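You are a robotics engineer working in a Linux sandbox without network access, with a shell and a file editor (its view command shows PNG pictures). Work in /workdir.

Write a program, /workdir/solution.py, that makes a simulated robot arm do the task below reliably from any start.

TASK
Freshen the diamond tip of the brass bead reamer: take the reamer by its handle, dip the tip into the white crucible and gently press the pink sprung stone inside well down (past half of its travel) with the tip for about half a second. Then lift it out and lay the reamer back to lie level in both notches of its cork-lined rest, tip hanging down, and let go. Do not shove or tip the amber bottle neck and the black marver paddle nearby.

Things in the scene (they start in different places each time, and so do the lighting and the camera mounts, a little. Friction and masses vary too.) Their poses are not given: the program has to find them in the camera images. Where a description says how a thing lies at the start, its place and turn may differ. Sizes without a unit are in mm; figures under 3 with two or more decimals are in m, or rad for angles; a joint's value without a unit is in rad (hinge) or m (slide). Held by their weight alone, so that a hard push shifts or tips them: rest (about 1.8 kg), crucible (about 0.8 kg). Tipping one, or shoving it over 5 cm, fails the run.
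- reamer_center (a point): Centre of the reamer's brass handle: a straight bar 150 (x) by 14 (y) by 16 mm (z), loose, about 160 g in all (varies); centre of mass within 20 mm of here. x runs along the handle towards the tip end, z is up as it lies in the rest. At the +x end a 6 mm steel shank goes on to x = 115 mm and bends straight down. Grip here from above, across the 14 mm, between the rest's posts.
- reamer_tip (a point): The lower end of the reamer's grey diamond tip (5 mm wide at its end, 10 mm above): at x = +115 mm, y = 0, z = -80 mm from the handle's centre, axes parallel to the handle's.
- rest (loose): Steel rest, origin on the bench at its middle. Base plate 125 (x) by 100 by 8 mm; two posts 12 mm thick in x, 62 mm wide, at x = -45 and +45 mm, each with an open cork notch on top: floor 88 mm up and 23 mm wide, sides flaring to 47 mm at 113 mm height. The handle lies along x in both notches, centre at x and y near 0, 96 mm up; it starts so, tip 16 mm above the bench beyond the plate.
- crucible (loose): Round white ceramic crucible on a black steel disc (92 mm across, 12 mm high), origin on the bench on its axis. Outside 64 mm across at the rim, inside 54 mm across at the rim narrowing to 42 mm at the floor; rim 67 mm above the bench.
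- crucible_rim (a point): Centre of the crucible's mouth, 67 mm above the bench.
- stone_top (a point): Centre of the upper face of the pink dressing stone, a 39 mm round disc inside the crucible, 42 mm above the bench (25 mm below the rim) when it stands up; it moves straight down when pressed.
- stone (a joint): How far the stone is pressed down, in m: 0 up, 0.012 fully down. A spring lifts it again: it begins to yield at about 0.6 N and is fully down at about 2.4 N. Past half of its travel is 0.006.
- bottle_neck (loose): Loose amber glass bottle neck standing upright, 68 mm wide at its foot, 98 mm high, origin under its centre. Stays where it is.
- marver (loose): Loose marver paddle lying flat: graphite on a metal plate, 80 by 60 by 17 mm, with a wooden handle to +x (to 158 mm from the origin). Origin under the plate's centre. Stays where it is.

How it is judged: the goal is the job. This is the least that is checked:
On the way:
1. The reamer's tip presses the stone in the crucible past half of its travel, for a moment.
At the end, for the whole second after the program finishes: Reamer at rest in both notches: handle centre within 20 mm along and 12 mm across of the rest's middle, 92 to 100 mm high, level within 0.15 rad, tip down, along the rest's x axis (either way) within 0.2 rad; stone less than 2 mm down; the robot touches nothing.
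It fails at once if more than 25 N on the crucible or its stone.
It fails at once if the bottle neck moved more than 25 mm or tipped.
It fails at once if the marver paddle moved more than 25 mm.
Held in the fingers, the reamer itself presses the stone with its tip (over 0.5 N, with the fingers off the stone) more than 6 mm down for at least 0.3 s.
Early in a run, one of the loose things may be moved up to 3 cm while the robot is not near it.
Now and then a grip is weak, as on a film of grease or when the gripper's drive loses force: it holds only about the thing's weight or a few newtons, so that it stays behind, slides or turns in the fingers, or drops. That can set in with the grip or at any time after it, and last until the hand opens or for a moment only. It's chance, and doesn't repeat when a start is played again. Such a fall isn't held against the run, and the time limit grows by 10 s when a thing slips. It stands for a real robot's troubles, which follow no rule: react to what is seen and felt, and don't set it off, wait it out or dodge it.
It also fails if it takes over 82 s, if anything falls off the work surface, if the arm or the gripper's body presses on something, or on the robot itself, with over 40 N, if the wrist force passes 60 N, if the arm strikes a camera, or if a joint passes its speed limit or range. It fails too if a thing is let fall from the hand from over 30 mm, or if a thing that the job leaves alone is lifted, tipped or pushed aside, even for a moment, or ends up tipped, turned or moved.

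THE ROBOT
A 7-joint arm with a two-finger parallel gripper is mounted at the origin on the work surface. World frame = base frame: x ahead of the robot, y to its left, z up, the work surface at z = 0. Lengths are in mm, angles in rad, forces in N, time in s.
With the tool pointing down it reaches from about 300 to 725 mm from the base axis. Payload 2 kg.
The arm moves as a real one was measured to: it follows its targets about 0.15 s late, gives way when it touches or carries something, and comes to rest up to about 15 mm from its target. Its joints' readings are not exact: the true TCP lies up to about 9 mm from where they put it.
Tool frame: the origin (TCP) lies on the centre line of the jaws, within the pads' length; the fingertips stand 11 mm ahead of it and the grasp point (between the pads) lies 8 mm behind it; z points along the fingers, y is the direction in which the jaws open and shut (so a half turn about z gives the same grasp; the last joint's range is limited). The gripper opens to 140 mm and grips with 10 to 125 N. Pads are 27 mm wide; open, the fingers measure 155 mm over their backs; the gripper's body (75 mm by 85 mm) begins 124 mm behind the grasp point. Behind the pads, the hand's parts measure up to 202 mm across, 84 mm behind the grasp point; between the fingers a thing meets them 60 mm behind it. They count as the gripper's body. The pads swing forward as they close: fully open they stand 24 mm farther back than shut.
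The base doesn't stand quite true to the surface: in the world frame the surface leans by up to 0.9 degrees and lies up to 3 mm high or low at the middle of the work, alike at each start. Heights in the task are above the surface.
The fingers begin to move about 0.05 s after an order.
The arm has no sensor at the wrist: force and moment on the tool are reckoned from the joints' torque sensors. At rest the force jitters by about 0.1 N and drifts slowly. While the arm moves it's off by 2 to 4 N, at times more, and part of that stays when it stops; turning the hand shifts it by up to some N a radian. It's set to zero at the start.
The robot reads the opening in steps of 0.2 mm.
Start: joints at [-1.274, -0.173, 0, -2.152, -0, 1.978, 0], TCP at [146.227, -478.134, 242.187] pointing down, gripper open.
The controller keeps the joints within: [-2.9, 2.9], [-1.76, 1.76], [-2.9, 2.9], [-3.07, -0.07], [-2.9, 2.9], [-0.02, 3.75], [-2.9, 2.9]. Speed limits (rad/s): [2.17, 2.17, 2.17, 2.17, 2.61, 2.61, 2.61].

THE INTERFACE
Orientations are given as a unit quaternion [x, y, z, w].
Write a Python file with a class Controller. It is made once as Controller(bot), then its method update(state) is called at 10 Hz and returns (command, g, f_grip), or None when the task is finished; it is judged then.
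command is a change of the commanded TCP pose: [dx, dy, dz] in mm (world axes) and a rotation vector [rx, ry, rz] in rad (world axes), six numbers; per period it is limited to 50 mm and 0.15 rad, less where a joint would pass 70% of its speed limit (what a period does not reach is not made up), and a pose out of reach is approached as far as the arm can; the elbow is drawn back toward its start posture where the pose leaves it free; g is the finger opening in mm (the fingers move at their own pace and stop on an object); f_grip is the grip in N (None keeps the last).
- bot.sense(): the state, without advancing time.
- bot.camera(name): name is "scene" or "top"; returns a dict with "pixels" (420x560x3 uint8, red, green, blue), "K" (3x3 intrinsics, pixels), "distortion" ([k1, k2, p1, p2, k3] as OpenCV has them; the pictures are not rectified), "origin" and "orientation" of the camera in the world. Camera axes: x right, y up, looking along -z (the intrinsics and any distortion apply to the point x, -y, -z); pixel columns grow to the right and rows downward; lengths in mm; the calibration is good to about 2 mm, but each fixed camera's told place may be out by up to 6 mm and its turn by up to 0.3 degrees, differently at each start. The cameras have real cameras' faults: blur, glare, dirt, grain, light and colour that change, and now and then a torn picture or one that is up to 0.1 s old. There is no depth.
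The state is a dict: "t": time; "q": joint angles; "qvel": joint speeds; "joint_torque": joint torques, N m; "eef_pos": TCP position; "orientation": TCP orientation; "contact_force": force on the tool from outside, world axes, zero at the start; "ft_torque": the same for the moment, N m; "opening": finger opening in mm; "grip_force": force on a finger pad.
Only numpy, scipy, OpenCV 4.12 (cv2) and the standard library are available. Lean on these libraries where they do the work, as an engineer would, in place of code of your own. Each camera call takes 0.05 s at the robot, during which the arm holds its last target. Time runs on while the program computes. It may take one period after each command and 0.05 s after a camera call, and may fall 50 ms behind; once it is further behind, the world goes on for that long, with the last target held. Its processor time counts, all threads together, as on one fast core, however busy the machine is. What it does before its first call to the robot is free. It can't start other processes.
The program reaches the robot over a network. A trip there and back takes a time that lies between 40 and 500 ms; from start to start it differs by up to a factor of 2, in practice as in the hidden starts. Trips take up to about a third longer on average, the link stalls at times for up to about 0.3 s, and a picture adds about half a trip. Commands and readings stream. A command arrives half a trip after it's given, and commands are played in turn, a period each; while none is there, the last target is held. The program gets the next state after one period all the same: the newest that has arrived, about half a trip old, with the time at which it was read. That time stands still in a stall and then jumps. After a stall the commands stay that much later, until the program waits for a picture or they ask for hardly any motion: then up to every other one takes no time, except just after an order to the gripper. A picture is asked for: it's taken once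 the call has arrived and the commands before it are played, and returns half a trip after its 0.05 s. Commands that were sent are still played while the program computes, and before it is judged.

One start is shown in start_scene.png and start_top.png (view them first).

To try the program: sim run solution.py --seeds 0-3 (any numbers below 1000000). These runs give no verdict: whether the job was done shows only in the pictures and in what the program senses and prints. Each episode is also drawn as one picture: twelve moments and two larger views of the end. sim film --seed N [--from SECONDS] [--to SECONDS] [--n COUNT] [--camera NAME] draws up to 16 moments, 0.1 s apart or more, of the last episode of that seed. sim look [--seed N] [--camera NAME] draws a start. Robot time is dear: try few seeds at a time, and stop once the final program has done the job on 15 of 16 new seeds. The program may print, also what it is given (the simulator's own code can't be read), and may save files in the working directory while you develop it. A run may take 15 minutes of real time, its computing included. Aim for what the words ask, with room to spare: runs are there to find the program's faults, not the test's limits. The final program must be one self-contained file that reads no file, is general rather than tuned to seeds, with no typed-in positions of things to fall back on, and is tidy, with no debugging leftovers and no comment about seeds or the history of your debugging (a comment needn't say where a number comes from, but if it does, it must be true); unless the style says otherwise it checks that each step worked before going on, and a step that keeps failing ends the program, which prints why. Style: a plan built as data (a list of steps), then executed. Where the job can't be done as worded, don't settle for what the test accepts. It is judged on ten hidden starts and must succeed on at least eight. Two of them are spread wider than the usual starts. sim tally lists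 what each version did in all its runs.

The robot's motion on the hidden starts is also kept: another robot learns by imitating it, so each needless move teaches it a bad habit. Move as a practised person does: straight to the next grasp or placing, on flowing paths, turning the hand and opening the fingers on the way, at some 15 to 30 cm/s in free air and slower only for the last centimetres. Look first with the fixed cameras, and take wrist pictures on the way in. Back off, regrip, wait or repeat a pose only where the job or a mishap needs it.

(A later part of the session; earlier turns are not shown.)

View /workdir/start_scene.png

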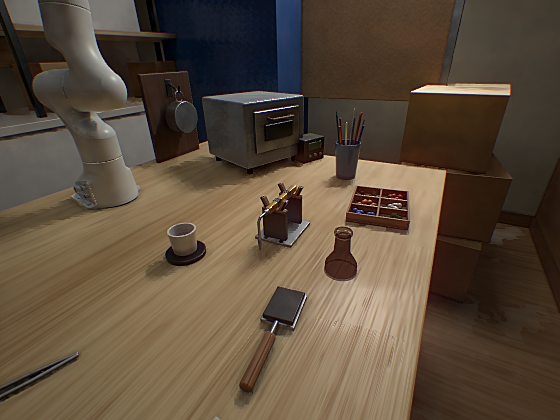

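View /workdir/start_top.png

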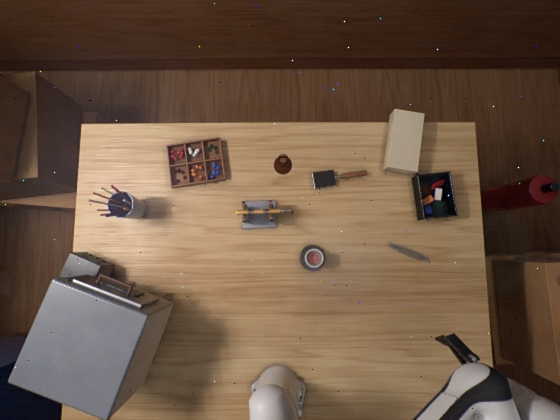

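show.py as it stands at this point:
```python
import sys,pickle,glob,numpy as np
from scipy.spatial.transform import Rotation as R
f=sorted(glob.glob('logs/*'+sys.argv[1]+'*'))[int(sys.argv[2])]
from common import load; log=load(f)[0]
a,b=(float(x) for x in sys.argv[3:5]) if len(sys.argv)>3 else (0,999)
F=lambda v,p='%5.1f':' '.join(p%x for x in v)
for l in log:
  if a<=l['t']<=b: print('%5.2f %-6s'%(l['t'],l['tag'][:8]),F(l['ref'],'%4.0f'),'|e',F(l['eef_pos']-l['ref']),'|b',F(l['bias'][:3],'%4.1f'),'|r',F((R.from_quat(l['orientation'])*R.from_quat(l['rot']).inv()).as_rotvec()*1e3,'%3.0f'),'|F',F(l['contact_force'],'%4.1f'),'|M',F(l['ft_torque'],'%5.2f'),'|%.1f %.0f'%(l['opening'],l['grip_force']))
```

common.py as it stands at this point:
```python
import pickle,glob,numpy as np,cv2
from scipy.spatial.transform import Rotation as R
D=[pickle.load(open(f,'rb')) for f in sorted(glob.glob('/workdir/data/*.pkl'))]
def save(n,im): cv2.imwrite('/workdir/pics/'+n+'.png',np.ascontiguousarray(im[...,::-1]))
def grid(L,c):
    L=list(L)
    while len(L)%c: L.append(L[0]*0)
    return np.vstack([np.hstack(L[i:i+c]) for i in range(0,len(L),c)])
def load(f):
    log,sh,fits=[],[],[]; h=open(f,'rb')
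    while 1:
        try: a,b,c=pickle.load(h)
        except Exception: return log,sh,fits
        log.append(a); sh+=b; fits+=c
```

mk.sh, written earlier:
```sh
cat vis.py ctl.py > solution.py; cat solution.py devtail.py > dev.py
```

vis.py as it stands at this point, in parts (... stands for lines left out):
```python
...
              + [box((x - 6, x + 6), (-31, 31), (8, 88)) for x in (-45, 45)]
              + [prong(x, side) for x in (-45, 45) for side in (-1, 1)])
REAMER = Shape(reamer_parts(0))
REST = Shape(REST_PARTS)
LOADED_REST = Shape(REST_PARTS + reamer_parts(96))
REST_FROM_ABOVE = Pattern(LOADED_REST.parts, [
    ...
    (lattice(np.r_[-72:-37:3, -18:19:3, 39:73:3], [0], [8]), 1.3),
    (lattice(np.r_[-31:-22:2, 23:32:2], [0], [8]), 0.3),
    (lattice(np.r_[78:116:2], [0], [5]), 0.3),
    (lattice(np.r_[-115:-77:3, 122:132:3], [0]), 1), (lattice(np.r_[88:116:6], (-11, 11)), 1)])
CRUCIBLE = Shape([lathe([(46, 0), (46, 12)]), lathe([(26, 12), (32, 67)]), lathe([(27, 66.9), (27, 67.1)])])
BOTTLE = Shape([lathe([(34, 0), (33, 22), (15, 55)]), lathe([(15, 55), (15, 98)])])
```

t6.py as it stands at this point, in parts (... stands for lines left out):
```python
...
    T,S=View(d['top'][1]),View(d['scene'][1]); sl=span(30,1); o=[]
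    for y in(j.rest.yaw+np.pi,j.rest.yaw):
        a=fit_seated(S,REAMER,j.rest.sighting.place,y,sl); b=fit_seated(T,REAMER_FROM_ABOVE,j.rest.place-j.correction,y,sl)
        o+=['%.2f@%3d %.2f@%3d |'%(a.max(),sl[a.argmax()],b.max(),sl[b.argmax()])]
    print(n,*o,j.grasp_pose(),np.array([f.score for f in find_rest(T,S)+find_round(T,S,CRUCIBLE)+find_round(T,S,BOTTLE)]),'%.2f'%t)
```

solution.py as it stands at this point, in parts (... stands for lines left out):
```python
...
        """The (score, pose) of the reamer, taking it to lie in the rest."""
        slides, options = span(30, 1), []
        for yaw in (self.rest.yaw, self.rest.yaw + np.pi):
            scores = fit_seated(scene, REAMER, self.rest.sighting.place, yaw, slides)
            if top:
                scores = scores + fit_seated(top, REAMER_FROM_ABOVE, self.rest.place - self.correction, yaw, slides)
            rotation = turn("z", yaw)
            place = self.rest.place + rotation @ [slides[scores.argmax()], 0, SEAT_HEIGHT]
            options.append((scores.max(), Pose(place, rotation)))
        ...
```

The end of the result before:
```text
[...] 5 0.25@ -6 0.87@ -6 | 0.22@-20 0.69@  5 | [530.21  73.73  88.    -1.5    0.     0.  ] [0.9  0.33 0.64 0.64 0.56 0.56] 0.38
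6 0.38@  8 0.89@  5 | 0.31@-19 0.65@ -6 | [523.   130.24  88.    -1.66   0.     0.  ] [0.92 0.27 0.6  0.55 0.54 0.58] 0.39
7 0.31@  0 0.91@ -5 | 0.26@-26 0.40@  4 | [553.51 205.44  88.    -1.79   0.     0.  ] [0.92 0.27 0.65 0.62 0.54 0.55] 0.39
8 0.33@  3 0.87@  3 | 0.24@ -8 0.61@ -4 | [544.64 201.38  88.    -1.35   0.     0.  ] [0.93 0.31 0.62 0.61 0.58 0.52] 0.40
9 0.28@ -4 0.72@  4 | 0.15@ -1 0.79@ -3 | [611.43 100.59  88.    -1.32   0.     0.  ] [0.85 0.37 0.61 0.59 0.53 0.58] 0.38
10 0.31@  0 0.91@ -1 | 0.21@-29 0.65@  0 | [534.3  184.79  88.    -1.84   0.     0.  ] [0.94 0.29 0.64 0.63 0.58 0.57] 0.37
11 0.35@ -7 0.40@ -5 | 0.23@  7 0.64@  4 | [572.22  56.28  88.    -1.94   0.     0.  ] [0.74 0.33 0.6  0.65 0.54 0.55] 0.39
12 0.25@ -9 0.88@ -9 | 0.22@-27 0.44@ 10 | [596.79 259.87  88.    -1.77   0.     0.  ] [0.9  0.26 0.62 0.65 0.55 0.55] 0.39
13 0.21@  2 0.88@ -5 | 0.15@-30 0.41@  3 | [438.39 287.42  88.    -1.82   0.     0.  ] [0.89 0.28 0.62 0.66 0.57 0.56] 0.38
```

```bash
cd /workdir; python3 - <<'E'
s=open('vis.py').read()
s=s.replace("REST = Shape(REST_PARTS)","SHANK = Shape(REAMER.parts[1:])\nREST = Shape(REST_PARTS)")
s=s.replace("(lattice(np.r_[-115:-77:3, 122:132:3], [0]), 1), (lattice(np.r_[88:116:6], (-11, 11)), 1)])","(lattice(np.r_[-114:-77:6, 122:132:3], [0]), 1), (lattice(np.r_[86:116:3], (-11, 11)), 1)])")
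open('vis.py','w').write(s)
s=open('t6.py').read()
s=s.replace("        o+=['%.2f@%3d %.2f@%3d |'%(a.max(),sl[a.argmax()],b.max(),sl[b.argmax()])]","        e=fit_seated(S,SHANK,j.rest.sighting.place,y,sl); g=fit_seated(T,SHANK,j.rest.place-j.correction,y,sl)\n        o+=['%.2f@%3d'%(x.max(),sl[x.argmax()]) for x in (e,g,b,e+g+b)]+['|']")
s=s[:s.index("    print(n,")]+"    print(n,*o)\n"
open('t6.py','w').write(s)
E
sh mk.sh; OPENBLAS_NUM_THREADS=1 python3 t6.py
```

```text
0 0.37@  6 0.18@-30 0.81@  4 1.24@  5 | 0.20@-30 0.08@ -1 0.42@ -3 0.49@ -3 |
1 0.35@-22 0.28@ -5 0.86@ -5 1.46@ -5 | 0.13@ -8 0.15@-30 0.45@  5 0.57@  5 |
2 0.24@ -6 0.17@-10 0.89@ -8 1.26@ -8 | 0.15@-14 0.12@-30 0.66@  8 0.81@  7 |
3 0.41@  0 0.16@ -1 0.91@  0 1.47@  0 | 0.20@-30 0.10@ -2 0.60@  0 0.70@ -1 |
4 0.40@  1 0.11@  3 0.92@  0 1.42@  1 | 0.18@-30 0.03@-22 0.58@  0 0.59@  1 |
5 0.31@-12 0.16@ -7 0.87@ -6 1.30@ -7 | 0.17@-25 0.08@  4 0.70@  5 0.85@  5 |
6 0.36@  8 0.22@  7 0.89@  5 1.45@  7 | 0.23@-24 0.06@ -5 0.69@ -5 0.84@ -5 |
7 0.32@ -8 0.21@ -5 0.91@ -4 1.42@ -5 | 0.22@-14 0.12@  9 0.48@  5 0.60@  5 |
8 0.36@ -1 0.23@  4 0.86@  3 1.42@  4 | 0.17@ 26 0.11@ -6 0.66@ -4 0.87@ -5 |
9 0.39@ -5 0.14@  4 0.75@  4 1.18@  4 | 0.08@  0 0.04@ -1 0.77@ -3 0.88@ -2 |
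10 0.38@ -1 0.27@ -1 0.91@ -1 1.55@ -1 | 0.20@-30 0.08@ 30 0.68@  0 0.74@  0 |
11 0.41@ -8 0.20@ -5 0.44@ -5 1.02@ -7 | 0.18@-27 0.02@-26 0.60@  4 0.62@  5 |
12 0.27@-12 0.16@ -9 0.85@ -8 1.26@ -9 | 0.19@-30 0.29@-30 0.53@ 10 0.52@ 11 |
13 0.28@ -5 0.27@ -4 0.88@ -5 1.42@ -4 | 0.09@-30 0.18@-30 0.50@  4 0.38@  2 |
```

```bash
cd /workdir; python3 - <<'E'
s=open('ctl.py').read()
s=s.replace('''            scores = fit_seated(scene, REAMER, self.rest.sighting.place, yaw, slides)
            if top:
                scores = scores + fit_seated(top, REAMER_FROM_ABOVE, self.rest.place - self.correction, yaw, slides)
''','''            cues = [(scene, shape, self.rest.sighting.place) for shape in (REAMER, SHANK)]
            if top:
                cues += [(top, shape, self.rest.place - self.correction) for shape in (REAMER_FROM_ABOVE, SHANK)]
            scores = np.mean([fit_seated(*cue, yaw, slides) for cue in cues], axis=0)
''')
open('ctl.py','w').write(s)
E
sh mk.sh; sim run dev.py --seeds 0-3
```

```text
seed 0: ran (23.97 s, 0.62 s of it while the program computed)
  peaks (forces smoothed over 0.04 s; joint_speed as a share of its limit): {'wrist_N': 4.85, 'joint_speed': 0.39}
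  printed:
    logs/run1799218985730087813.pkl
     seated 0.40 slide 5 yaw -1.96; seated 0.35 slide 5 yaw -1.96; track cruc True [  3.4 -17.6   0. ] 0.000 t 4.4917
     hold [-0.96 -3.94 10.67] t 5.9417
     held 0.25 [ 0.07 -0.63  1.65] pitch -0.009
    10.0 s, press: the tip was stopped above the stone
     pressed tip [-0.14 -0.22 40.02] t 10.0417
     held 0.27 [-2.17 -0.15  1.73] pitch 0.000
    14.0 s, press: the tip was stopped above the stone
     pressed tip [ 0.9   0.03 40.02] t 13.9583
     held 0.27 [-3.57  0.76  0.59] pitch 0.000
     pressed tip [-2.35 -0.57 34.26] t 17.2333
     held 0.35 [ 0.96 -1.42  3.05] pitch -0.006
     laid [-0.59  0.22 95.84] t 21.2
     seated 0.36 slide 0 yaw -1.96;Done: the stone was pressed and the reamer lies in its rest.
seed 1: ran (28.51 s, 0.59 s of it while the program computed)
  peaks (forces smoothed over 0.04 s; joint_speed as a share of its limit): {'wrist_N': 32.92, 'joint_speed': 0.45}
  printed:
    logs/run1799218985730535104.pkl
     seated 0.43 slide -5 yaw -1.21; seated 0.30 slide -8 yaw -1.21; track cruc True [22.4 -9.6  0. ] 0.000 t 4.85
     hold [-0.55 -2.45 10.67] t 6.3083
     held 0.28 [-0.89  3.16 -4.61] pitch 0.000
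    12.8 s, press: the stone isn't felt, so the reamer must be giving way
     pressed tip [ 6.2   3.06 19.29] t 12.8
     held 0.31 [-19.56  -3.24  27.52] pitch -0.986
    19.2 s, lay_down: the handle was stopped above the notches
     track rest True [3.  0.8 0. ] 0.080 t 20.4917
     held 0.30 [ 11.65  10.55 -21.29] pitch 0.009
    21.5 s, lay_down: the handle was stopped above the notches
     held 0.24 [ 2.18 -1.59 -2.62] pitch 0.122
    24.0 s, lay_down: the handle was stopped above the notches
     held 0.28 [-2.34  0.96  3.08] pitch -0.446
    27.0 s, lay_down: the handle was stopped above the notches
    Giving up: lay_down failed 4 times.
seed 2: ran (17.73 s, 0.58 s of it while the program computed)
  peaks (forces smoothed over 0.04 s; joint_speed as a share of its limit): {'wrist_N': 5.99, 'joint_speed': 0.37}
  printed:
    logs/run1799218985730593434.pkl
     seated 0.43 slide 1 yaw -1.89; seated 0.35 slide 1 yaw -1.89; track cruc True [14.6 10.2  0. ] 0.000 t 4.65
     hold [-1.4  -3.52 10.41] t 6.1
     held 0.30 [ 0.91  0.43 -1.57] pitch 0.000
     pressed tip [-0.48 -0.66 28.51] t 11.0833
     held 0.30 [-0.72 -0.15  0.84] pitch 0.003
     laid [-0.5  -0.32 95.83] t 15.05
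     seated 0.34 slide 0 yaw -1.89;Done: the stone was pressed and the reamer lies in its rest.
seed 3: ran (31.62 s, 0.58 s of it while the program computed)
  peaks (forces smoothed over 0.04 s; joint_speed as a share of its limit): {'wrist_N': 11.11, 'joint_speed': 0.32}
  printed:
    logs/run1799218985732555455.pkl
     seated 0.38 slide -7 yaw -1.50; seated 0.27 slide -12 yaw -1.50; track cruc True [20.2 -7.4  0. ] 0.000 t 4.325
     hold [-0.56 -1.63 10.21] t 5.975
     held 0.26 [ 3.31 -0.15 -2.06] pitch -0.009
    11.8 s, press: the stone isn't felt, so the reamer must be giving way
     pressed tip [ 3.55 -1.66 19.08] t 11.8417
     held 0.29 [-0.18 -0.18  0.43] pitch -0.109
     laid [-1.92  0.83 96.92] t 16.1083
     seated 0.27 slide -1 yaw -1.50;17.8 s, check_seated: the stone is still to be pressed
     hold [ 7.38 -1.13  6.48] t 20.2417
     held 0.31 [ 6.35 -1.31 -2.74] pitch -0.009
     pressed tip [-0.04  1.85 28.64] t 25.0167
     held 0.26 [ 2.32 -2.39  2.26] pitch 0.009
     laid [ 0.26  0.45 96.12] t 28.8917
     seated 0.27 slide 1 yaw -1.50;Done: the stone was pressed and the reamer lies in its rest.
seed 0 drawn, picture: /workdir/pics/film_20_0.png
seed 1 drawn, picture: /workdir/pics/film_20_1.png
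seed 2 drawn, picture: /workdir/pics/film_20_2.png
seed 3 drawn, picture: /workdir/pics/film_20_3.png
4 run
```

View /workdir/pics/film_20_1.png

```bash
cd /workdir; python3 show.py 535104 0 3.8 20.5
```

```bash
cd /workdir; cat > pr.py <<'E'
import sys
from common import *
L=[]
for f in sorted(glob.glob('logs/run*'))[-int(sys.argv[1]):]:
    log=load(f)[0]; segs=[]
    for i,l in enumerate(log):
        if l['tag']=='press':
            if log[i-1]['tag']!='press': segs.append([i,i])
            segs[-1][1]=i
    for a,b in segs:
        S=log[a:b+8]; im=np.full((300,500,3),255,np.uint8)
        Rm=[R.from_quat(l['orientation']).as_matrix() for l in S]; sg=-np.sign(Rm[0][1,0])
        M=np.array([sg*l['ft_torque']@r[:,1]/.115 for l,r in zip(S,Rm)]); F=np.array([l['contact_force'][2] for l in S]); Fx=np.array([sg*l['contact_force']@r[:,0] for l,r in zip(S,Rm)])
        z=np.array([(l['eef_pos']+r@[sg*115,0,70])[2] for l,r in zip(S,Rm)]); t=np.array([l['t'] for l in S])-S[0]['t']
        for k in range(-4,9): cv2.line(im,(0,200-25*k),(500,200-25*k),(150,150,150) if k==0 else (230,230,230))
        for y,c in((M-M[0],(255,0,0)),(F-F[0],(0,0,255)),(Fx-Fx[0],(255,170,0)),((z-42)/6,(0,160,0))):
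            cv2.polylines(im,[np.c_[t*90,200-25*y].astype(np.int32)],False,c,1,cv2.LINE_AA)
        cv2.putText(im,f[-10:-4]+' %.1f g%.0f'%(S[0]['t'],min(l['grip_force'] for l in S)),(250,15),0,.5,(0,0,0)); L.append(im)
save('t',grid(L,3))
E
python3 pr.py 4
```

View /workdir/pics/t.png

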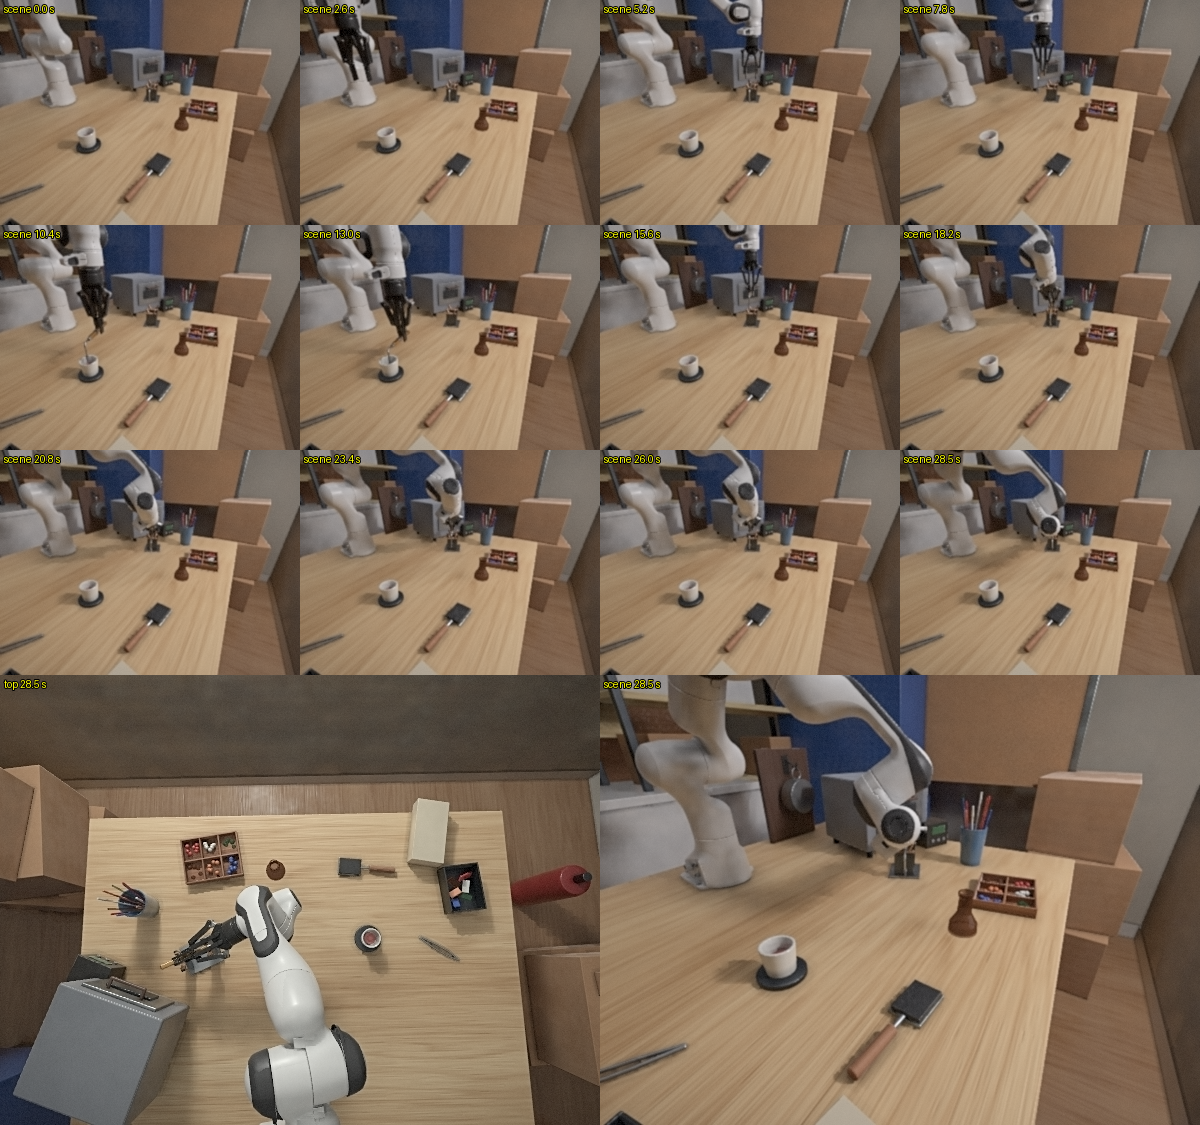

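```text
 3.80 reach   425  266  197 |e -42.7 -99.4  10.5 |b -2.0  0.6  0.2 |r  -4 -26  -0 |F  0.2  2.3 -1.9 |M  0.25  0.03  0.02 |54.9 0
 3.90 reach   434  292  194 |e -43.4 -99.4  12.7 |b -2.0  0.6  0.2 |r  -3 -27  -2 |F -0.4  0.9  0.6 |M -0.01  0.03 -0.01 |54.9 0
 4.00 reach   442  314  188 |e -42.3 -95.9  17.7 |b -2.0  0.6  0.2 |r  -5 -29  -3 |F -0.5  0.8 -0.3 |M  0.08  0.04 -0.03 |54.9 0
 4.10 reach   448  328  178 |e -38.2 -87.7  25.8 |b -2.0  0.6  0.2 |r -11 -30  -3 |F  0.0  1.5 -1.8 |M  0.22  0.03  0.03 |54.9 0
 4.19 reach   450  334  167 |e -31.7 -74.2  36.2 |b -2.0  0.6  0.2 |r -21 -33   0 |F  0.4 -0.2 -0.5 |M  0.08  0.01  0.04 |54.9 0
 4.29 reach   450  334  154 |e -22.4 -52.0  47.2 |b -2.0  0.6  0.2 |r -28 -36   5 |F -0.5  1.9  0.7 |M  0.15  0.04 -0.03 |54.9 0
 4.39 reach   450  334  146 |e -14.2 -30.9  50.9 |b -2.0  0.6  0.2 |r -27 -35   7 |F -1.3  1.6  0.1 |M  0.26  0.05 -0.10 |54.9 0
 4.48 reach   450  334  143 |e  -8.6 -15.9  44.9 |b -1.8  0.4 -0.0 |r -21 -27   8 |F  0.0  1.1  0.9 |M  0.28 -0.02 -0.00 |54.9 0
 4.58 grip    450  334  140 |e  -5.9  -7.4  32.1 |b -0.9  0.6  0.9 |r -14  -9   7 |F  0.8  2.0  1.3 |M  0.20 -0.10  0.04 |54.9 0
 5.01 grip    450  334  133 |e  -6.1  -0.5   4.9 |b -0.1  0.6  1.7 |r  -2  27   8 |F  1.1  0.6  1.4 |M -0.06 -0.14  0.11 |54.9 0
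 5.11 grip    450  334  124 |e  -6.2   0.1  13.9 |b  0.8  0.6  1.9 |r  -2  26   9 |F  1.2  0.6  1.6 |M -0.07 -0.12  0.12 |54.9 0
 5.20 grip    450  334  115 |e  -5.7  -0.1  22.5 |b  1.6  0.6  1.9 |r  -2  25   8 |F  1.2  0.9  1.8 |M -0.10 -0.13  0.12 |54.9 0
 5.31 grip    450  334  107 |e  -4.5  -0.2  30.1 |b  2.2  0.6  1.9 |r  -3  22   7 |F  1.0  1.6  2.4 |M -0.09 -0.14  0.08 |54.9 0
 5.38 grip    450  334   98 |e  -4.0  -0.4  36.3 |b  2.7  0.6  1.9 |r  -4  19   6 |F  1.0  1.6  3.2 |M -0.11 -0.14  0.08 |54.9 0
 5.50 grip    450  334   91 |e  -4.0  -1.2  35.2 |b  3.3  0.8  1.9 |r  -7  13   5 |F  0.5  1.0  2.7 |M -0.13 -0.08  0.06 |54.9 0
 5.61 grip    450  334   88 |e  -3.6  -2.1  27.2 |b  3.7  1.0  1.9 |r  -8  10   3 |F -0.1  1.6  1.9 |M -0.09 -0.05  0.01 |54.9 0
 5.71 grip    450  334   88 |e  -2.8  -2.3  17.4 |b  4.1  1.3  1.9 |r  -7   8   2 |F -0.1  1.0  1.7 |M -0.10 -0.07 -0.01 |54.9 0
 5.80 grip    450  334   88 |e  -2.1  -2.1   9.2 |b  4.4  1.6  1.9 |r  -6   7   1 |F  0.3  0.3  1.9 |M -0.13 -0.07  0.02 |54.9 0
 5.89 grip    450  334   88 |e  -1.6  -1.5   2.5 |b  4.4  1.6  1.9 |r  -5   6   1 |F -0.3  0.8  0.9 |M -0.10 -0.05 -0.01 |54.9 0
 6.00 grip    450  334   88 |e  -0.7  -0.6  -1.3 |b  4.4  1.6  1.9 |r  -4   4   1 |F -1.4  0.8  1.3 |M -0.09 -0.03 -0.10 |54.9 0
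 6.10 grip    450  334   88 |e   0.5  -0.2  -2.1 |b  4.4  1.6  1.9 |r  -5   0   1 |F -1.1  1.0  1.6 |M -0.08 -0.02 -0.08 |54.9 0
 6.19 grip    450  334   88 |e   1.1   0.0  -2.7 |b  4.4  1.6  1.9 |r  -6  -2   2 |F -1.5  1.0  1.3 |M -0.05  0.00 -0.12 |34.8 0
 6.31 to_cruci  450  334   91 |e   2.6   0.3  -5.4 |b  4.4  1.6  1.9 |r  -7  -7   2 |F -0.5  1.9 -0.2 |M  0.22 -0.43 -0.10 |11.0 69
 6.41 to_cruci  450  334   99 |e   3.0   0.0 -13.6 |b  4.4  1.6  1.9 |r  -9  -9   3 |F -2.7  1.6  2.1 |M  0.22  0.22 -0.18 |11.0 70
 6.50 to_cruci  450  334  112 |e   3.1  -0.0 -27.1 |b  4.4  1.6  1.9 |r -12 -11   4 |F -3.0  1.7  2.8 |M  0.32  0.43 -0.14 |11.0 70
 6.61 to_cruci  450  334  131 |e   3.1   0.0 -45.5 |b  4.4  1.6  1.9 |r -13 -12   2 |F -2.3  1.6 -0.4 |M  0.14  0.22 -0.12 |11.0 70
 6.69 to_cruci  450  334  151 |e   3.3   0.3 -64.7 |b  4.4  1.6  1.9 |r -11 -12  -4 |F -1.9  1.4 -2.6 |M  0.02  0.10 -0.13 |11.0 70
 6.79 to_cruci  450  330  170 |e   5.7   6.5 -78.2 |b  4.4  1.6  1.9 |r  -2 -18 -12 |F -0.8  1.1 -4.4 |M  0.16  0.06 -0.06 |11.0 69
 6.91 to_cruci  450  320  184 |e   9.4  18.8 -76.1 |b  4.4  1.6  1.9 |r   5 -26 -16 |F  0.4  1.7 -5.0 |M  0.25  0.01  0.03 |11.0 69
 6.98 to_cruci  451  304  193 |e  10.7  35.2 -69.5 |b  4.4  1.6  1.9 |r   6 -29 -17 |F  2.2  2.0 -3.3 |M  0.15 -0.05  0.18 |11.0 69
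 7.11 to_cruci  451  284  195 |e  11.2  53.7 -43.7 |b  4.4  1.6  1.9 |r   4 -34 -18 |F  0.5  1.5 -2.9 |M  0.27  0.03  0.05 |11.0 69
 7.19 to_cruci  451  262  195 |e  10.3  72.3 -26.5 |b  4.4  1.6  1.9 |r   2 -34 -19 |F  0.5  2.3 -1.7 |M  0.41  0.00  0.06 |11.0 69
 7.29 to_cruci  451  235  195 |e   8.2  87.7 -12.2 |b  4.4  1.6  1.9 |r  -5 -28 -20 |F -1.2  2.6 -1.5 |M  0.32  0.21  0.00 |11.0 69
 7.40 to_cruci  451  207  195 |e  10.6  96.7  -2.9 |b  4.4  1.6  1.9 |r  -9 -23 -23 |F -0.0  1.9 -0.7 |M  0.13  0.09  0.02 |11.0 69
 7.49 to_cruci  451  179  195 |e  14.2 106.6  -0.1 |b  4.4  1.6  1.9 |r  -6 -22 -25 |F -0.5  3.3 -0.8 |M  0.18 -0.04 -0.07 |11.0 69
 7.61 to_cruci  452  151  195 |e  14.8 107.6  -0.9 |b  4.4  1.6  1.9 |r  -8 -15 -25 |F  0.4  3.9 -2.4 |M  0.31 -0.02  0.04 |11.0 69
 7.70 to_cruci  452  124  195 |e  13.9 110.4  -1.9 |b  4.4  1.6  1.9 |r -11  -8 -25 |F  1.8  3.0 -2.0 |M  0.21 -0.03  0.16 |11.0 70
 7.81 to_cruci  452   96  195 |e  13.0 105.8  -1.8 |b  4.4  1.6  1.9 |r -13  -3 -26 |F  1.8  2.4 -1.1 |M  0.06 -0.07  0.16 |11.0 70
 7.89 to_cruci  452   68  195 |e  12.1 108.6  -1.0 |b  4.4  1.6  1.9 |r -13  -1 -27 |F  1.9  1.4 -2.2 |M  0.11 -0.08  0.15 |11.0 70
 8.01 to_cruci  453   40  195 |e  10.0 103.2  -0.1 |b  4.4  1.6  1.9 |r -10   2 -29 |F  2.4  1.4 -1.3 |M  0.05 -0.09  0.21 |11.0 70
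 8.11 to_cruci  453   12  195 |e   7.9 104.0   0.3 |b  4.4  1.6  1.9 |r  -5   4 -31 |F  1.3  2.1 -0.9 |M  0.03 -0.06  0.12 |11.0 70
 8.20 to_cruci  453  -15  195 |e   6.2 107.5   0.4 |b  4.4  1.6  1.9 |r   2   7 -32 |F  1.3  3.0 -1.4 |M  0.07 -0.06  0.12 |11.0 69
 8.30 to_cruci  453  -43  195 |e   5.0 108.2   0.4 |b  4.4  1.6  1.9 |r   8   8 -33 |F  0.2  1.7 -1.4 |M  0.10 -0.02  0.03 |11.0 69
 8.41 to_cruci  453  -71  194 |e   5.0 103.5   0.6 |b  4.4  1.6  1.9 |r   5   6 -30 |F  0.4  2.9 -2.2 |M  0.14 -0.05  0.04 |11.0 69
 8.51 to_cruci  454  -94  193 |e   4.8  97.5   2.1 |b  4.4  1.6  1.9 |r   3   3 -28 |F  0.4  2.2 -1.6 |M  0.06 -0.05  0.03 |11.0 69
 8.61 to_cruci  454 -111  188 |e   4.3  86.5   7.3 |b  4.4  1.6  1.9 |r   3   1 -27 |F  0.2  3.2 -1.6 |M  0.10 -0.01  0.02 |11.0 69
 8.70 to_cruci  454 -120  179 |e   3.5  70.2  16.0 |b  4.4  1.6  1.9 |r   3  -2 -27 |F  0.4  1.7 -2.0 |M  0.07 -0.05  0.02 |11.0 69
 8.80 to_cruci  454 -121  167 |e   1.7  45.3  27.5 |b  4.4  1.6  1.9 |r   4  -6 -26 |F  0.6  2.5 -1.8 |M  0.00 -0.02  0.04 |11.0 69
 8.91 to_cruci  454 -121  159 |e  -0.8  21.3  34.6 |b  4.4  1.6  1.9 |r   6 -11 -26 |F -0.6  0.5 -0.2 |M -0.20  0.05 -0.02 |11.0 69
 9.01 to_cruci  454 -121  156 |e  -2.3   6.1  32.1 |b  4.7  1.9  1.6 |r   7  -9 -24 |F  0.2  0.8 -1.4 |M -0.10  0.07  0.06 |11.0 69
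 9.11 to_cruci  454 -121  156 |e  -1.9  -1.5  22.3 |b  4.9  2.3  1.6 |r   5  -5 -22 |F  0.3 -1.0 -0.4 |M -0.24  0.01  0.02 |11.0 69
 9.19 to_cruci  454 -121  156 |e  -1.4  -2.8  11.7 |b  5.0  2.7  1.6 |r   2  -0 -20 |F  1.3  0.3 -0.1 |M -0.13 -0.07  0.08 |11.0 69
 9.29 press   453 -122  154 |e  -0.2  -1.5   2.8 |b  5.0  2.8  2.2 |r  -0   5 -17 |F  0.4  2.2 -2.1 |M -0.01 -0.01  0.05 |11.0 69
 9.72 press   451 -123  147 |e   3.1   0.1   4.9 |b  5.0  3.0  2.9 |r  -5   6  -7 |F  0.5  1.8 -1.1 |M  0.02 -0.03  0.05 |11.0 69
 9.81 press   451 -123  140 |e   3.1   0.0  11.2 |b  4.8  3.1  3.2 |r  -5   6  -7 |F  0.2  1.8 -1.0 |M  0.02 -0.03  0.02 |11.0 69
 9.90 press   451 -123  134 |e   3.1  -0.0  17.1 |b  4.6  3.2  3.2 |r  -6   6  -6 |F  0.2  2.0 -1.0 |M  0.05 -0.03  0.02 |11.0 69
10.02 press   451 -123  128 |e   2.6  -0.9  22.6 |b  4.4  3.4  3.2 |r  -6   6  -5 |F  0.8  2.1 -0.5 |M  0.05 -0.08  0.05 |11.0 69
10.12 press   451 -123  124 |e   0.6  -2.0  23.3 |b  4.4  3.7  3.2 |r  -6   6  -4 |F  1.1  1.6 -0.1 |M -0.04 -0.06  0.10 |11.0 69
10.20 press   451 -123  122 |e  -1.2  -2.4  20.3 |b  4.5  4.0  3.2 |r  -7   6  -3 |F  2.2  1.2 -0.2 |M -0.05 -0.05  0.20 |11.0 69
10.31 press   451 -123  120 |e  -2.3  -1.8  15.1 |b  4.8  4.2  3.2 |r  -6   5  -3 |F  1.6  1.0 -0.9 |M -0.01 -0.04  0.16 |11.0 69
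10.42 press   451 -123  118 |e  -2.1  -0.6  10.4 |b  5.1  4.2  3.2 |r  -4   3  -3 |F  1.5  0.8 -0.7 |M -0.04 -0.04  0.13 |11.0 69
10.52 press   451 -123  116 |e  -1.7   0.1   7.6 |b  5.3  4.2  3.2 |r  -2   3  -3 |F  2.0  1.6 -0.3 |M -0.07 -0.06  0.18 |11.0 69
10.62 press   451 -123  114 |e  -1.1   0.4   6.9 |b  5.4  4.2  3.2 |r  -0   2  -4 |F  2.0  1.6 -0.9 |M -0.03 -0.07  0.17 |11.0 69
10.70 press   451 -123  112 |e  -0.6   0.7   7.8 |b  5.4  4.2  3.2 |r   1   1  -5 |F  1.7  1.4 -0.8 |M -0.02 -0.06  0.14 |11.0 69
10.82 press   451 -123  110 |e  -0.2   1.1   8.3 |b  5.4  4.2  3.2 |r   3  -1  -6 |F  2.0  1.2 -0.5 |M -0.06 -0.07  0.17 |11.0 69
10.90 press   451 -123  108 |e  -0.1   1.3   8.9 |b  5.4  4.2  3.2 |r   3  -2  -6 |F  2.2  1.2  0.3 |M -0.14 -0.00  0.18 |11.0 70
11.01 press   451 -123  106 |e  -0.0   1.3   9.1 |b  5.4  4.2  3.2 |r   4  -2  -7 |F  2.1  1.4  0.3 |M -0.14  0.00  0.18 |11.0 70
11.11 press   451 -123  104 |e   0.0   1.4   9.3 |b  5.4  4.2  3.2 |r   4  -3  -8 |F  2.1  1.8  0.1 |M -0.10  0.03  0.17 |11.0 70
11.21 press   451 -123  102 |e   0.1   1.5   9.5 |b  5.4  4.2  3.2 |r   4  -3  -8 |F  1.9  1.3  0.6 |M -0.13  0.05  0.15 |11.0 70
11.32 press   451 -123  100 |e   0.1   1.5   9.7 |b  5.4  4.2  3.2 |r   4  -3  -8 |F  1.8  1.1  0.7 |M -0.13  0.08  0.15 |11.0 70
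11.41 press   451 -123   98 |e   0.1   1.6  10.2 |b  5.4  4.2  3.2 |r   4  -3  -8 |F  1.9  1.2  0.9 |M -0.15  0.08  0.16 |11.0 70
11.52 press   451 -123   96 |e   0.2   1.6  10.3 |b  5.4  4.2  3.2 |r   4  -3  -8 |F  2.1  0.9  1.4 |M -0.16  0.09  0.17 |11.0 70
11.62 press   451 -123   94 |e   0.2   1.7  10.6 |b  5.4  4.2  3.2 |r   4  -4  -8 |F  1.6  1.5  1.9 |M -0.03  0.07  0.16 |11.0 70
11.71 press   451 -123   92 |e   0.7   1.9  11.8 |b  5.4  4.2  3.2 |r   3  -5  -8 |F  0.9  1.3  3.6 |M -0.23  0.29  0.06 |11.0 70
11.82 press   451 -123   90 |e   1.1   2.0  13.4 |b  5.4  4.2  3.2 |r   3  -7  -8 |F  0.5  1.5  4.3 |M -0.15  0.27  0.05 |11.0 70
11.90 press   451 -123   88 |e   1.3   2.1  14.8 |b  5.4  4.2  3.2 |r   2  -8  -8 |F  0.2  1.7  5.5 |M -0.18  0.34  0.03 |11.0 70
12.01 press   451 -123   86 |e   1.5   2.3  16.1 |b  5.4  4.2  3.2 |r   1 -10  -7 |F -0.1  1.7  7.1 |M -0.22  0.42  0.01 |11.0 70
12.10 press   451 -123   84 |e   1.9   2.4  17.6 |b  5.4  4.2  3.2 |r   1 -11  -7 |F -0.4  1.9  8.3 |M -0.28  0.44 -0.01 |11.0 71
12.22 press   451 -123   82 |e   2.3   2.5  18.8 |b  5.4  4.2  3.2 |r   0 -14  -6 |F -0.7  2.5  9.9 |M -0.30  0.50 -0.04 |11.0 71
12.31 press   451 -123   80 |e   2.9   2.6  20.1 |b  5.4  4.2  3.2 |r  -0 -16  -6 |F -1.3  2.9 11.3 |M -0.27  0.53 -0.06 |11.0 71
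12.41 press   451 -123   81 |e   3.4   2.9  18.5 |b  5.4  4.2  3.2 |r  -1 -18  -6 |F -0.8  2.1 10.7 |M -0.51  0.25  0.01 |11.0 71
12.51 press   451 -123   80 |e   4.0   3.2  17.7 |b  5.4  4.2  3.2 |r  -1 -19  -6 |F -0.8  2.9 11.5 |M -0.33  0.20  0.01 |11.0 71
12.61 press   451 -123   78 |e   4.4   3.5  16.7 |b  5.4  4.2  3.2 |r  -1 -20  -5 |F -0.8  3.7 11.6 |M -0.29  0.14  0.02 |11.0 71
12.71 press   451 -123   77 |e   4.8   3.5  16.4 |b  5.4  4.2  3.2 |r  -1 -21  -4 |F -0.9  4.3 12.1 |M -0.20  0.09  0.05 |11.0 71
12.80 to_rest  451 -123   79 |e   5.1   3.3  12.8 |b  5.4  4.2  3.2 |r  -2 -21  -4 |F -1.2  4.1 11.7 |M -0.29  0.08 -0.03 |11.0 71
12.91 to_rest  451 -123   87 |e   5.3   3.1   4.7 |b  5.4  4.2  3.2 |r  -1 -22  -4 |F -1.4  4.4 11.9 |M -0.23  0.16  0.01 |11.0 71
13.01 to_rest  451 -123  100 |e   5.4   3.1  -8.8 |b  5.4  4.2  3.2 |r  -2 -22  -4 |F -0.9  3.2 11.5 |M -0.46  0.02  0.04 |11.0 71
13.12 to_rest  451 -123  118 |e   5.3   3.1 -27.8 |b  5.4  4.2  3.2 |r  -2 -22  -3 |F -0.2  3.8 11.3 |M -0.38 -0.14  0.08 |11.0 71
13.22 to_rest  451 -123  137 |e   5.5   3.0 -46.8 |b  5.4  4.2  3.2 |r  -2 -23  -3 |F -1.2  3.8  9.3 |M -0.18  0.17  0.01 |11.0 71
13.32 to_rest  451 -122  157 |e   7.5   0.7 -63.2 |b  5.4  4.2  3.2 |r  -4 -29  -5 |F  0.4  2.7  0.7 |M  0.05  0.05  0.06 |11.0 70
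13.41 to_rest  451 -116  174 |e   9.0  -7.1 -75.3 |b  4.2  4.2  3.2 |r  -4 -32  -8 |F  0.3  1.1 -1.8 |M -0.01  0.11  0.06 |11.0 70
13.52 to_rest  451 -105  186 |e  10.6 -19.6 -72.5 |b  4.2  4.2  3.2 |r  -3 -31  -9 |F  1.4  2.0 -3.1 |M  0.08  0.04  0.13 |11.0 70
13.61 to_rest  451  -88  193 |e  12.0 -36.9 -60.6 |b  4.2  4.2  3.2 |r  -3 -32  -9 |F  1.3  0.9 -3.6 |M  0.13  0.03  0.08 |11.0 70
13.70 to_rest  452  -68  194 |e  12.3 -54.9 -41.3 |b  4.2  4.2  3.2 |r  -2 -34  -5 |F  1.3  0.4 -3.5 |M  0.08  0.02  0.08 |11.0 70
13.82 to_rest  452  -45  194 |e  10.7 -70.2 -18.0 |b  4.2  4.2  3.2 |r  -3 -32  11 |F  2.5  0.3 -3.3 |M  0.14  0.02  0.21 |11.0 70
13.91 to_rest  452  -18  194 |e   8.9 -86.5  -5.6 |b  4.2  4.2  3.2 |r  -7 -29  23 |F  0.7 -0.1 -2.5 |M  0.08  0.03  0.05 |11.0 70
13.99 to_rest  452    9  194 |e   6.3 -99.5  -0.3 |b  4.2  4.2  3.2 |r  -7 -23  27 |F  1.0 -0.5 -1.9 |M -0.01  0.13  0.12 |11.0 70
14.10 to_rest  452   36  194 |e   5.7 -102.9   1.1 |b  4.2  4.2  3.2 |r  -3 -15  28 |F  0.4  0.0 -1.6 |M -0.02  0.06  0.06 |11.0 70
14.21 to_rest  453   63  194 |e   6.5 -102.0  -0.9 |b  4.2  4.2  3.2 |r   4 -12  26 |F  2.3  0.4 -2.2 |M -0.02 -0.03  0.20 |11.0 70
14.32 to_rest  453   90  194 |e   6.5 -98.6  -2.5 |b  4.2  4.2  3.2 |r   8  -9  25 |F  0.1 -0.0 -2.9 |M  0.05  0.01  0.00 |11.0 70
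14.42 to_rest  453  118  194 |e   5.8 -97.0  -2.9 |b  4.2  4.2  3.2 |r   9  -8  25 |F  0.5  0.2 -2.8 |M  0.11 -0.06  0.02 |11.0 70
14.52 to_rest  453  145  194 |e   3.5 -96.4  -3.2 |b  4.2  4.2  3.2 |r   8  -8  26 |F  0.5  0.9 -2.7 |M  0.13 -0.04  0.03 |11.0 70
14.61 to_rest  453  172  194 |e   0.2 -99.3  -3.5 |b  4.2  4.2  3.2 |r   7  -8  25 |F  2.0  1.2 -3.1 |M  0.14 -0.04  0.18 |11.0 70
14.72 to_rest  454  199  194 |e  -3.1 -98.8  -2.1 |b  4.2  4.2  3.2 |r   4 -12  25 |F  1.7  0.2 -2.0 |M  0.00  0.02  0.17 |11.0 70
14.82 to_rest  454  226  194 |e  -4.2 -100.2   0.6 |b  4.2  4.2  3.2 |r   3 -19  24 |F  0.9  0.1 -1.8 |M  0.03  0.03  0.10 |11.0 70
14.92 to_rest  454  253  194 |e  -4.4 -100.8   2.1 |b  4.2  4.2  3.2 |r   3 -23  24 |F -0.6  1.8 -1.4 |M  0.04  0.05 -0.03 |11.0 70
15.02 to_rest  454  280  194 |e  -4.9 -100.3   1.8 |b  4.2  4.2  3.2 |r   7 -22  23 |F  1.1 -1.5 -2.0 |M -0.01  0.01  0.07 |11.0 70
15.10 to_rest  454  303  192 |e  -5.6 -99.6   3.7 |b  4.2  4.2  3.2 |r  12 -20  22 |F  0.2 -2.3 -1.2 |M -0.12  0.02 -0.01 |11.0 70
15.22 to_rest  454  319  184 |e  -6.5 -81.8  10.8 |b  4.2  4.2  3.2 |r  22 -18  19 |F  1.1 -0.4 -3.2 |M  0.08  0.01  0.08 |11.0 70
15.32 to_rest  455  328  172 |e  -6.5 -62.9  22.9 |b  4.2  4.2  3.2 |r  27 -18  19 |F  1.3  0.3 -3.9 |M  0.17  0.03  0.10 |11.0 70
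15.42 to_rest  455  330  156 |e  -5.0 -40.2  38.6 |b  4.2  4.2  3.2 |r  24 -25  22 |F  1.2  0.5 -1.8 |M  0.10  0.05  0.10 |11.0 70
15.52 to_rest  455  330  144 |e  -2.6 -19.1  50.0 |b  4.2  4.2  3.2 |r  19 -31  25 |F  0.8  0.5 -1.7 |M  0.23  0.02  0.07 |11.0 70
15.62 to_rest  455  330  136 |e  -2.2  -4.7  51.4 |b  4.4  3.4  2.7 |r  13 -27  25 |F  0.3  0.9 -1.1 |M  0.31 -0.02  0.00 |11.0 70
15.72 to_rest  455  330  133 |e  -4.0   2.1  40.2 |b  5.0  2.8  2.5 |r   6 -14  24 |F -0.1  1.8 -1.5 |M  0.23  0.02  0.03 |11.0 70
15.82 to_rest  455  330  133 |e  -4.5   4.2  23.2 |b  5.6  2.2  2.5 |r   0  -1  23 |F -0.4  2.7 -2.9 |M  0.23  0.05  0.00 |11.0 70
15.92 to_rest  455  330  133 |e  -2.8   4.4   8.3 |b  5.9  1.6  2.5 |r  -1   6  21 |F -0.7  2.4 -3.3 |M  0.17 -0.02 -0.07 |11.0 70
16.02 to_rest  455  330  133 |e  -1.5   3.6  -1.5 |b  6.1  1.1  2.7 |r  -2  11  18 |F -1.1  1.0 -2.0 |M -0.02 -0.04 -0.11 |11.0 70
16.09 line_up  454  330  133 |e  -0.7   3.1  -4.2 |b  6.0  0.7  3.4 |r -17   7  16 |F -1.1  0.5 -1.8 |M -0.02 -0.06 -0.10 |11.0 70
16.53 line_up  454  331  132 |e   1.5   2.0  -4.3 |b  5.9  0.4  4.2 |r -43  -8   9 |F -1.7  0.7 -1.1 |M  0.02 -0.01 -0.15 |11.0 70
16.62 line_up  454  332  131 |e   1.7   0.9  -3.0 |b  5.7 -0.0  5.0 |r -89 -26   9 |F -1.8  0.6 -0.9 |M -0.00 -0.01 -0.15 |11.0 70
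16.73 line_up  454  333  129 |e   2.7  -0.7  -1.2 |b  5.5 -0.3  5.7 |r -142 -47   8 |F -2.4  1.1 -1.2 |M  0.07  0.08 -0.16 |11.0 70
16.82 line_up  454  334  128 |e   5.0  -2.6   1.4 |b  5.0 -0.5  6.2 |r -189 -66  -3 |F -2.6  0.8 -2.2 |M  0.09  0.06 -0.19 |11.0 70
16.93 line_up  453  336  126 |e   7.8  -3.9   5.4 |b  4.0 -0.6  6.3 |r -218 -78 -13 |F -1.6  1.4 -2.2 |M  0.12 -0.04 -0.14 |11.0 70
17.02 line_up  453  337  124 |e   8.6  -5.0   7.7 |b  2.9 -0.6  6.2 |r -235 -83 -16 |F -1.7  0.4 -2.1 |M -0.02 -0.07 -0.14 |11.0 70
17.13 line_up  453  338  123 |e   8.4  -7.0   8.0 |b  1.9 -0.4  6.2 |r -235 -80 -16 |F -1.2  1.3 -1.8 |M -0.21 -0.12 -0.08 |11.0 70
17.23 line_up  453  339  121 |e   8.2  -9.1   7.7 |b  0.9  0.1  6.1 |r -240 -81 -16 |F -0.3  2.2 -2.2 |M -0.34 -0.21 -0.02 |11.0 70
17.33 line_up  452  341  120 |e   7.5 -10.6   7.1 |b  0.0  0.8  6.1 |r -234 -79 -14 |F  0.5  0.7 -2.9 |M -0.53 -0.32  0.04 |11.0 70
17.43 line_up  452  342  118 |e   6.5 -11.1   7.1 |b -0.7  1.6  6.1 |r -237 -81 -12 |F  1.5  0.2 -3.2 |M -0.66 -0.42  0.08 |11.0 70
17.53 line_up  452  343  117 |e   5.0 -11.1   7.6 |b -1.2  2.4  6.1 |r -231 -83  -9 |F  1.8 -0.2 -3.7 |M -0.81 -0.46  0.12 |11.0 70
17.63 line_up  452  344  115 |e   4.3 -11.3   8.4 |b -1.7  3.2  5.9 |r -231 -92 -10 |F  1.5  0.1 -3.8 |M -0.89 -0.48  0.10 |11.0 70
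17.73 line_up  451  345  113 |e   4.1 -11.9   8.1 |b -2.0  4.1  5.8 |r -238 -103 -13 |F  1.4  0.9 -3.6 |M -0.93 -0.50  0.10 |11.0 70
17.82 line_up  451  347  112 |e   3.4 -12.9   4.7 |b -2.3  5.1  6.2 |r -245 -110 -16 |F  1.9  1.6 -3.2 |M -1.09 -0.66  0.03 |11.0 70
17.93 line_up  451  348  110 |e   2.2 -13.1   4.3 |b -2.4  6.2  6.7 |r -251 -112 -16 |F  2.0 -1.3  6.5 |M -1.27 -0.56  0.09 |11.0 71
18.03 line_up  450  349  109 |e   2.2 -15.1   8.5 |b -2.5  7.4  6.6 |r -253 -116 -18 |F  1.5 -1.8  6.1 |M -0.98 -0.57 -0.00 |11.0 71
18.13 line_up  450  350  107 |e   1.5 -15.3  11.5 |b -2.5  8.6  6.1 |r -247 -117 -19 |F  2.1 -3.6  5.1 |M -1.25 -0.64  0.06 |11.0 71
18.23 line_up  450  351  107 |e   0.7 -13.6  11.7 |b -2.5  9.7  5.4 |r -221 -106 -17 |F  1.5 -5.6  5.3 |M -1.50 -0.47  0.14 |11.0 72
18.33 line_up  450  351  106 |e   0.2 -10.8  11.1 |b -2.4 10.7  4.7 |r -184 -88 -14 |F  1.4 -7.7  7.1 |M -1.46 -0.14  0.31 |11.2 73
18.43 lay_down  450  351  104 |e  -0.2  -8.7  12.8 |b -2.3 11.4  3.8 |r -133 -63 -11 |F  0.4 -8.3  7.4 |M -1.32  0.06  0.40 |11.2 73
18.52 lay_down  450  351   97 |e  -0.4  -7.1  19.2 |b -2.3 12.1  2.8 |r -93 -43  -9 |F -0.1 -8.2  7.6 |M -1.18  0.21  0.51 |11.2 74
18.62 lay_down  450  351   89 |e  -0.4  -5.2  26.8 |b -2.2 12.6  1.6 |r -58 -23  -6 |F  0.1 -9.1  6.7 |M -1.16  0.32  0.63 |11.2 75
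18.73 lay_down  450  351   81 |e  -0.1  -2.8  34.1 |b -2.2 12.8  0.5 |r -35  -9  -3 |F -0.3 -9.7  7.0 |M -0.92  0.51  0.87 |11.2 75
18.83 lay_down  450  351   74 |e   0.8  -0.7  39.6 |b -2.3 12.8 -0.5 |r -29  -6  -3 |F -0.5 -9.2  8.8 |M -0.64  0.59  0.89 |11.2 76
18.93 lay_down  450  351   68 |e   0.9   1.0  44.5 |b -2.3 12.6 -1.3 |r -25  -7  -1 |F -0.3 -9.2 10.9 |M -0.25  0.73  0.93 |11.2 76
19.03 lay_down  450  351   64 |e  -0.6   3.2  44.1 |b -2.3 12.2 -1.6 |r -16  -5   4 |F  0.4 -8.5 11.9 |M  0.17  0.58  0.72 |11.2 78
19.11 lay_down  450  351   63 |e  -1.7   5.2  41.2 |b -2.1 11.5 -1.6 |r  -9  -2   7 |F  0.9 -7.7 11.9 |M  0.44  0.54  0.66 |11.2 80
19.23 to_rest  450  351   65 |e  -2.4   7.5  32.8 |b -1.8 10.4 -1.6 |r   4   2  11 |F -2.7 -11.9 23.6 |M  2.62  2.35  1.92 |11.2 91
19.32 to_rest  450  351   72 |e  -2.3   7.9  25.8 |b -1.5  9.3 -2.8 |r  14   4  10 |F -3.4 -12.2 24.5 |M  2.77  2.47  2.08 |11.2 90
19.43 to_rest  450  351   80 |e  -2.2   7.9  17.4 |b -1.2  8.2 -4.0 |r  20   4  10 |F -3.3 -11.3 24.2 |M  2.94  2.46  2.06 |11.2 91
19.53 to_rest  450  351   89 |e  -2.3   8.0   9.2 |b -1.0  7.1 -5.2 |r  24   4   9 |F -2.5 -11.4 23.1 |M  2.72  2.20  1.91 |11.2 91
19.63 to_rest  450  351   97 |e  -2.3   8.1   1.3 |b -0.7  5.9 -6.4 |r  25   5   9 |F -2.4 -11.6 18.5 |M  1.57  1.75  1.86 |11.2 90
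19.73 to_rest  450  351  104 |e  -2.3   8.0  -5.4 |b -0.4  4.8 -7.6 |r  26   5   9 |F -1.6 -10.0 15.7 |M  1.24  1.35  1.47 |11.2 89
19.83 to_rest  450  351  106 |e  -2.6   7.9  -7.3 |b -0.0  3.6 -7.9 |r  25   3  12 |F  0.6 -6.7  8.8 |M  0.39  0.43  0.66 |11.2 85
19.93 to_rest  450  351  106 |e  -3.0   7.6  -6.9 |b  0.3  2.6 -7.9 |r  23   1  15 |F  2.2 -3.9  2.4 |M -0.37 -0.35  0.11 |11.2 83
20.02 to_rest  450  351  106 |e  -3.4   7.3  -6.3 |b  0.8  1.5 -7.9 |r  20  -1  19 |F  3.2 -1.3 -3.4 |M -1.04 -0.97 -0.21 |11.2 82
20.13 to_rest  450  351  106 |e  -3.9   6.3  -6.4 |b  1.3  0.6 -7.9 |r  12  -1  23 |F  2.2 -0.8 -6.3 |M -1.55 -1.02 -0.03 |11.2 81
20.22 lay_down  449  352  106 |e  -3.1   4.5  -7.3 |b  1.7  0.4 -7.9 |r   6  -0  17 |F  1.6 -0.9 -6.8 |M -1.73 -0.99  0.02 |11.2 81
```

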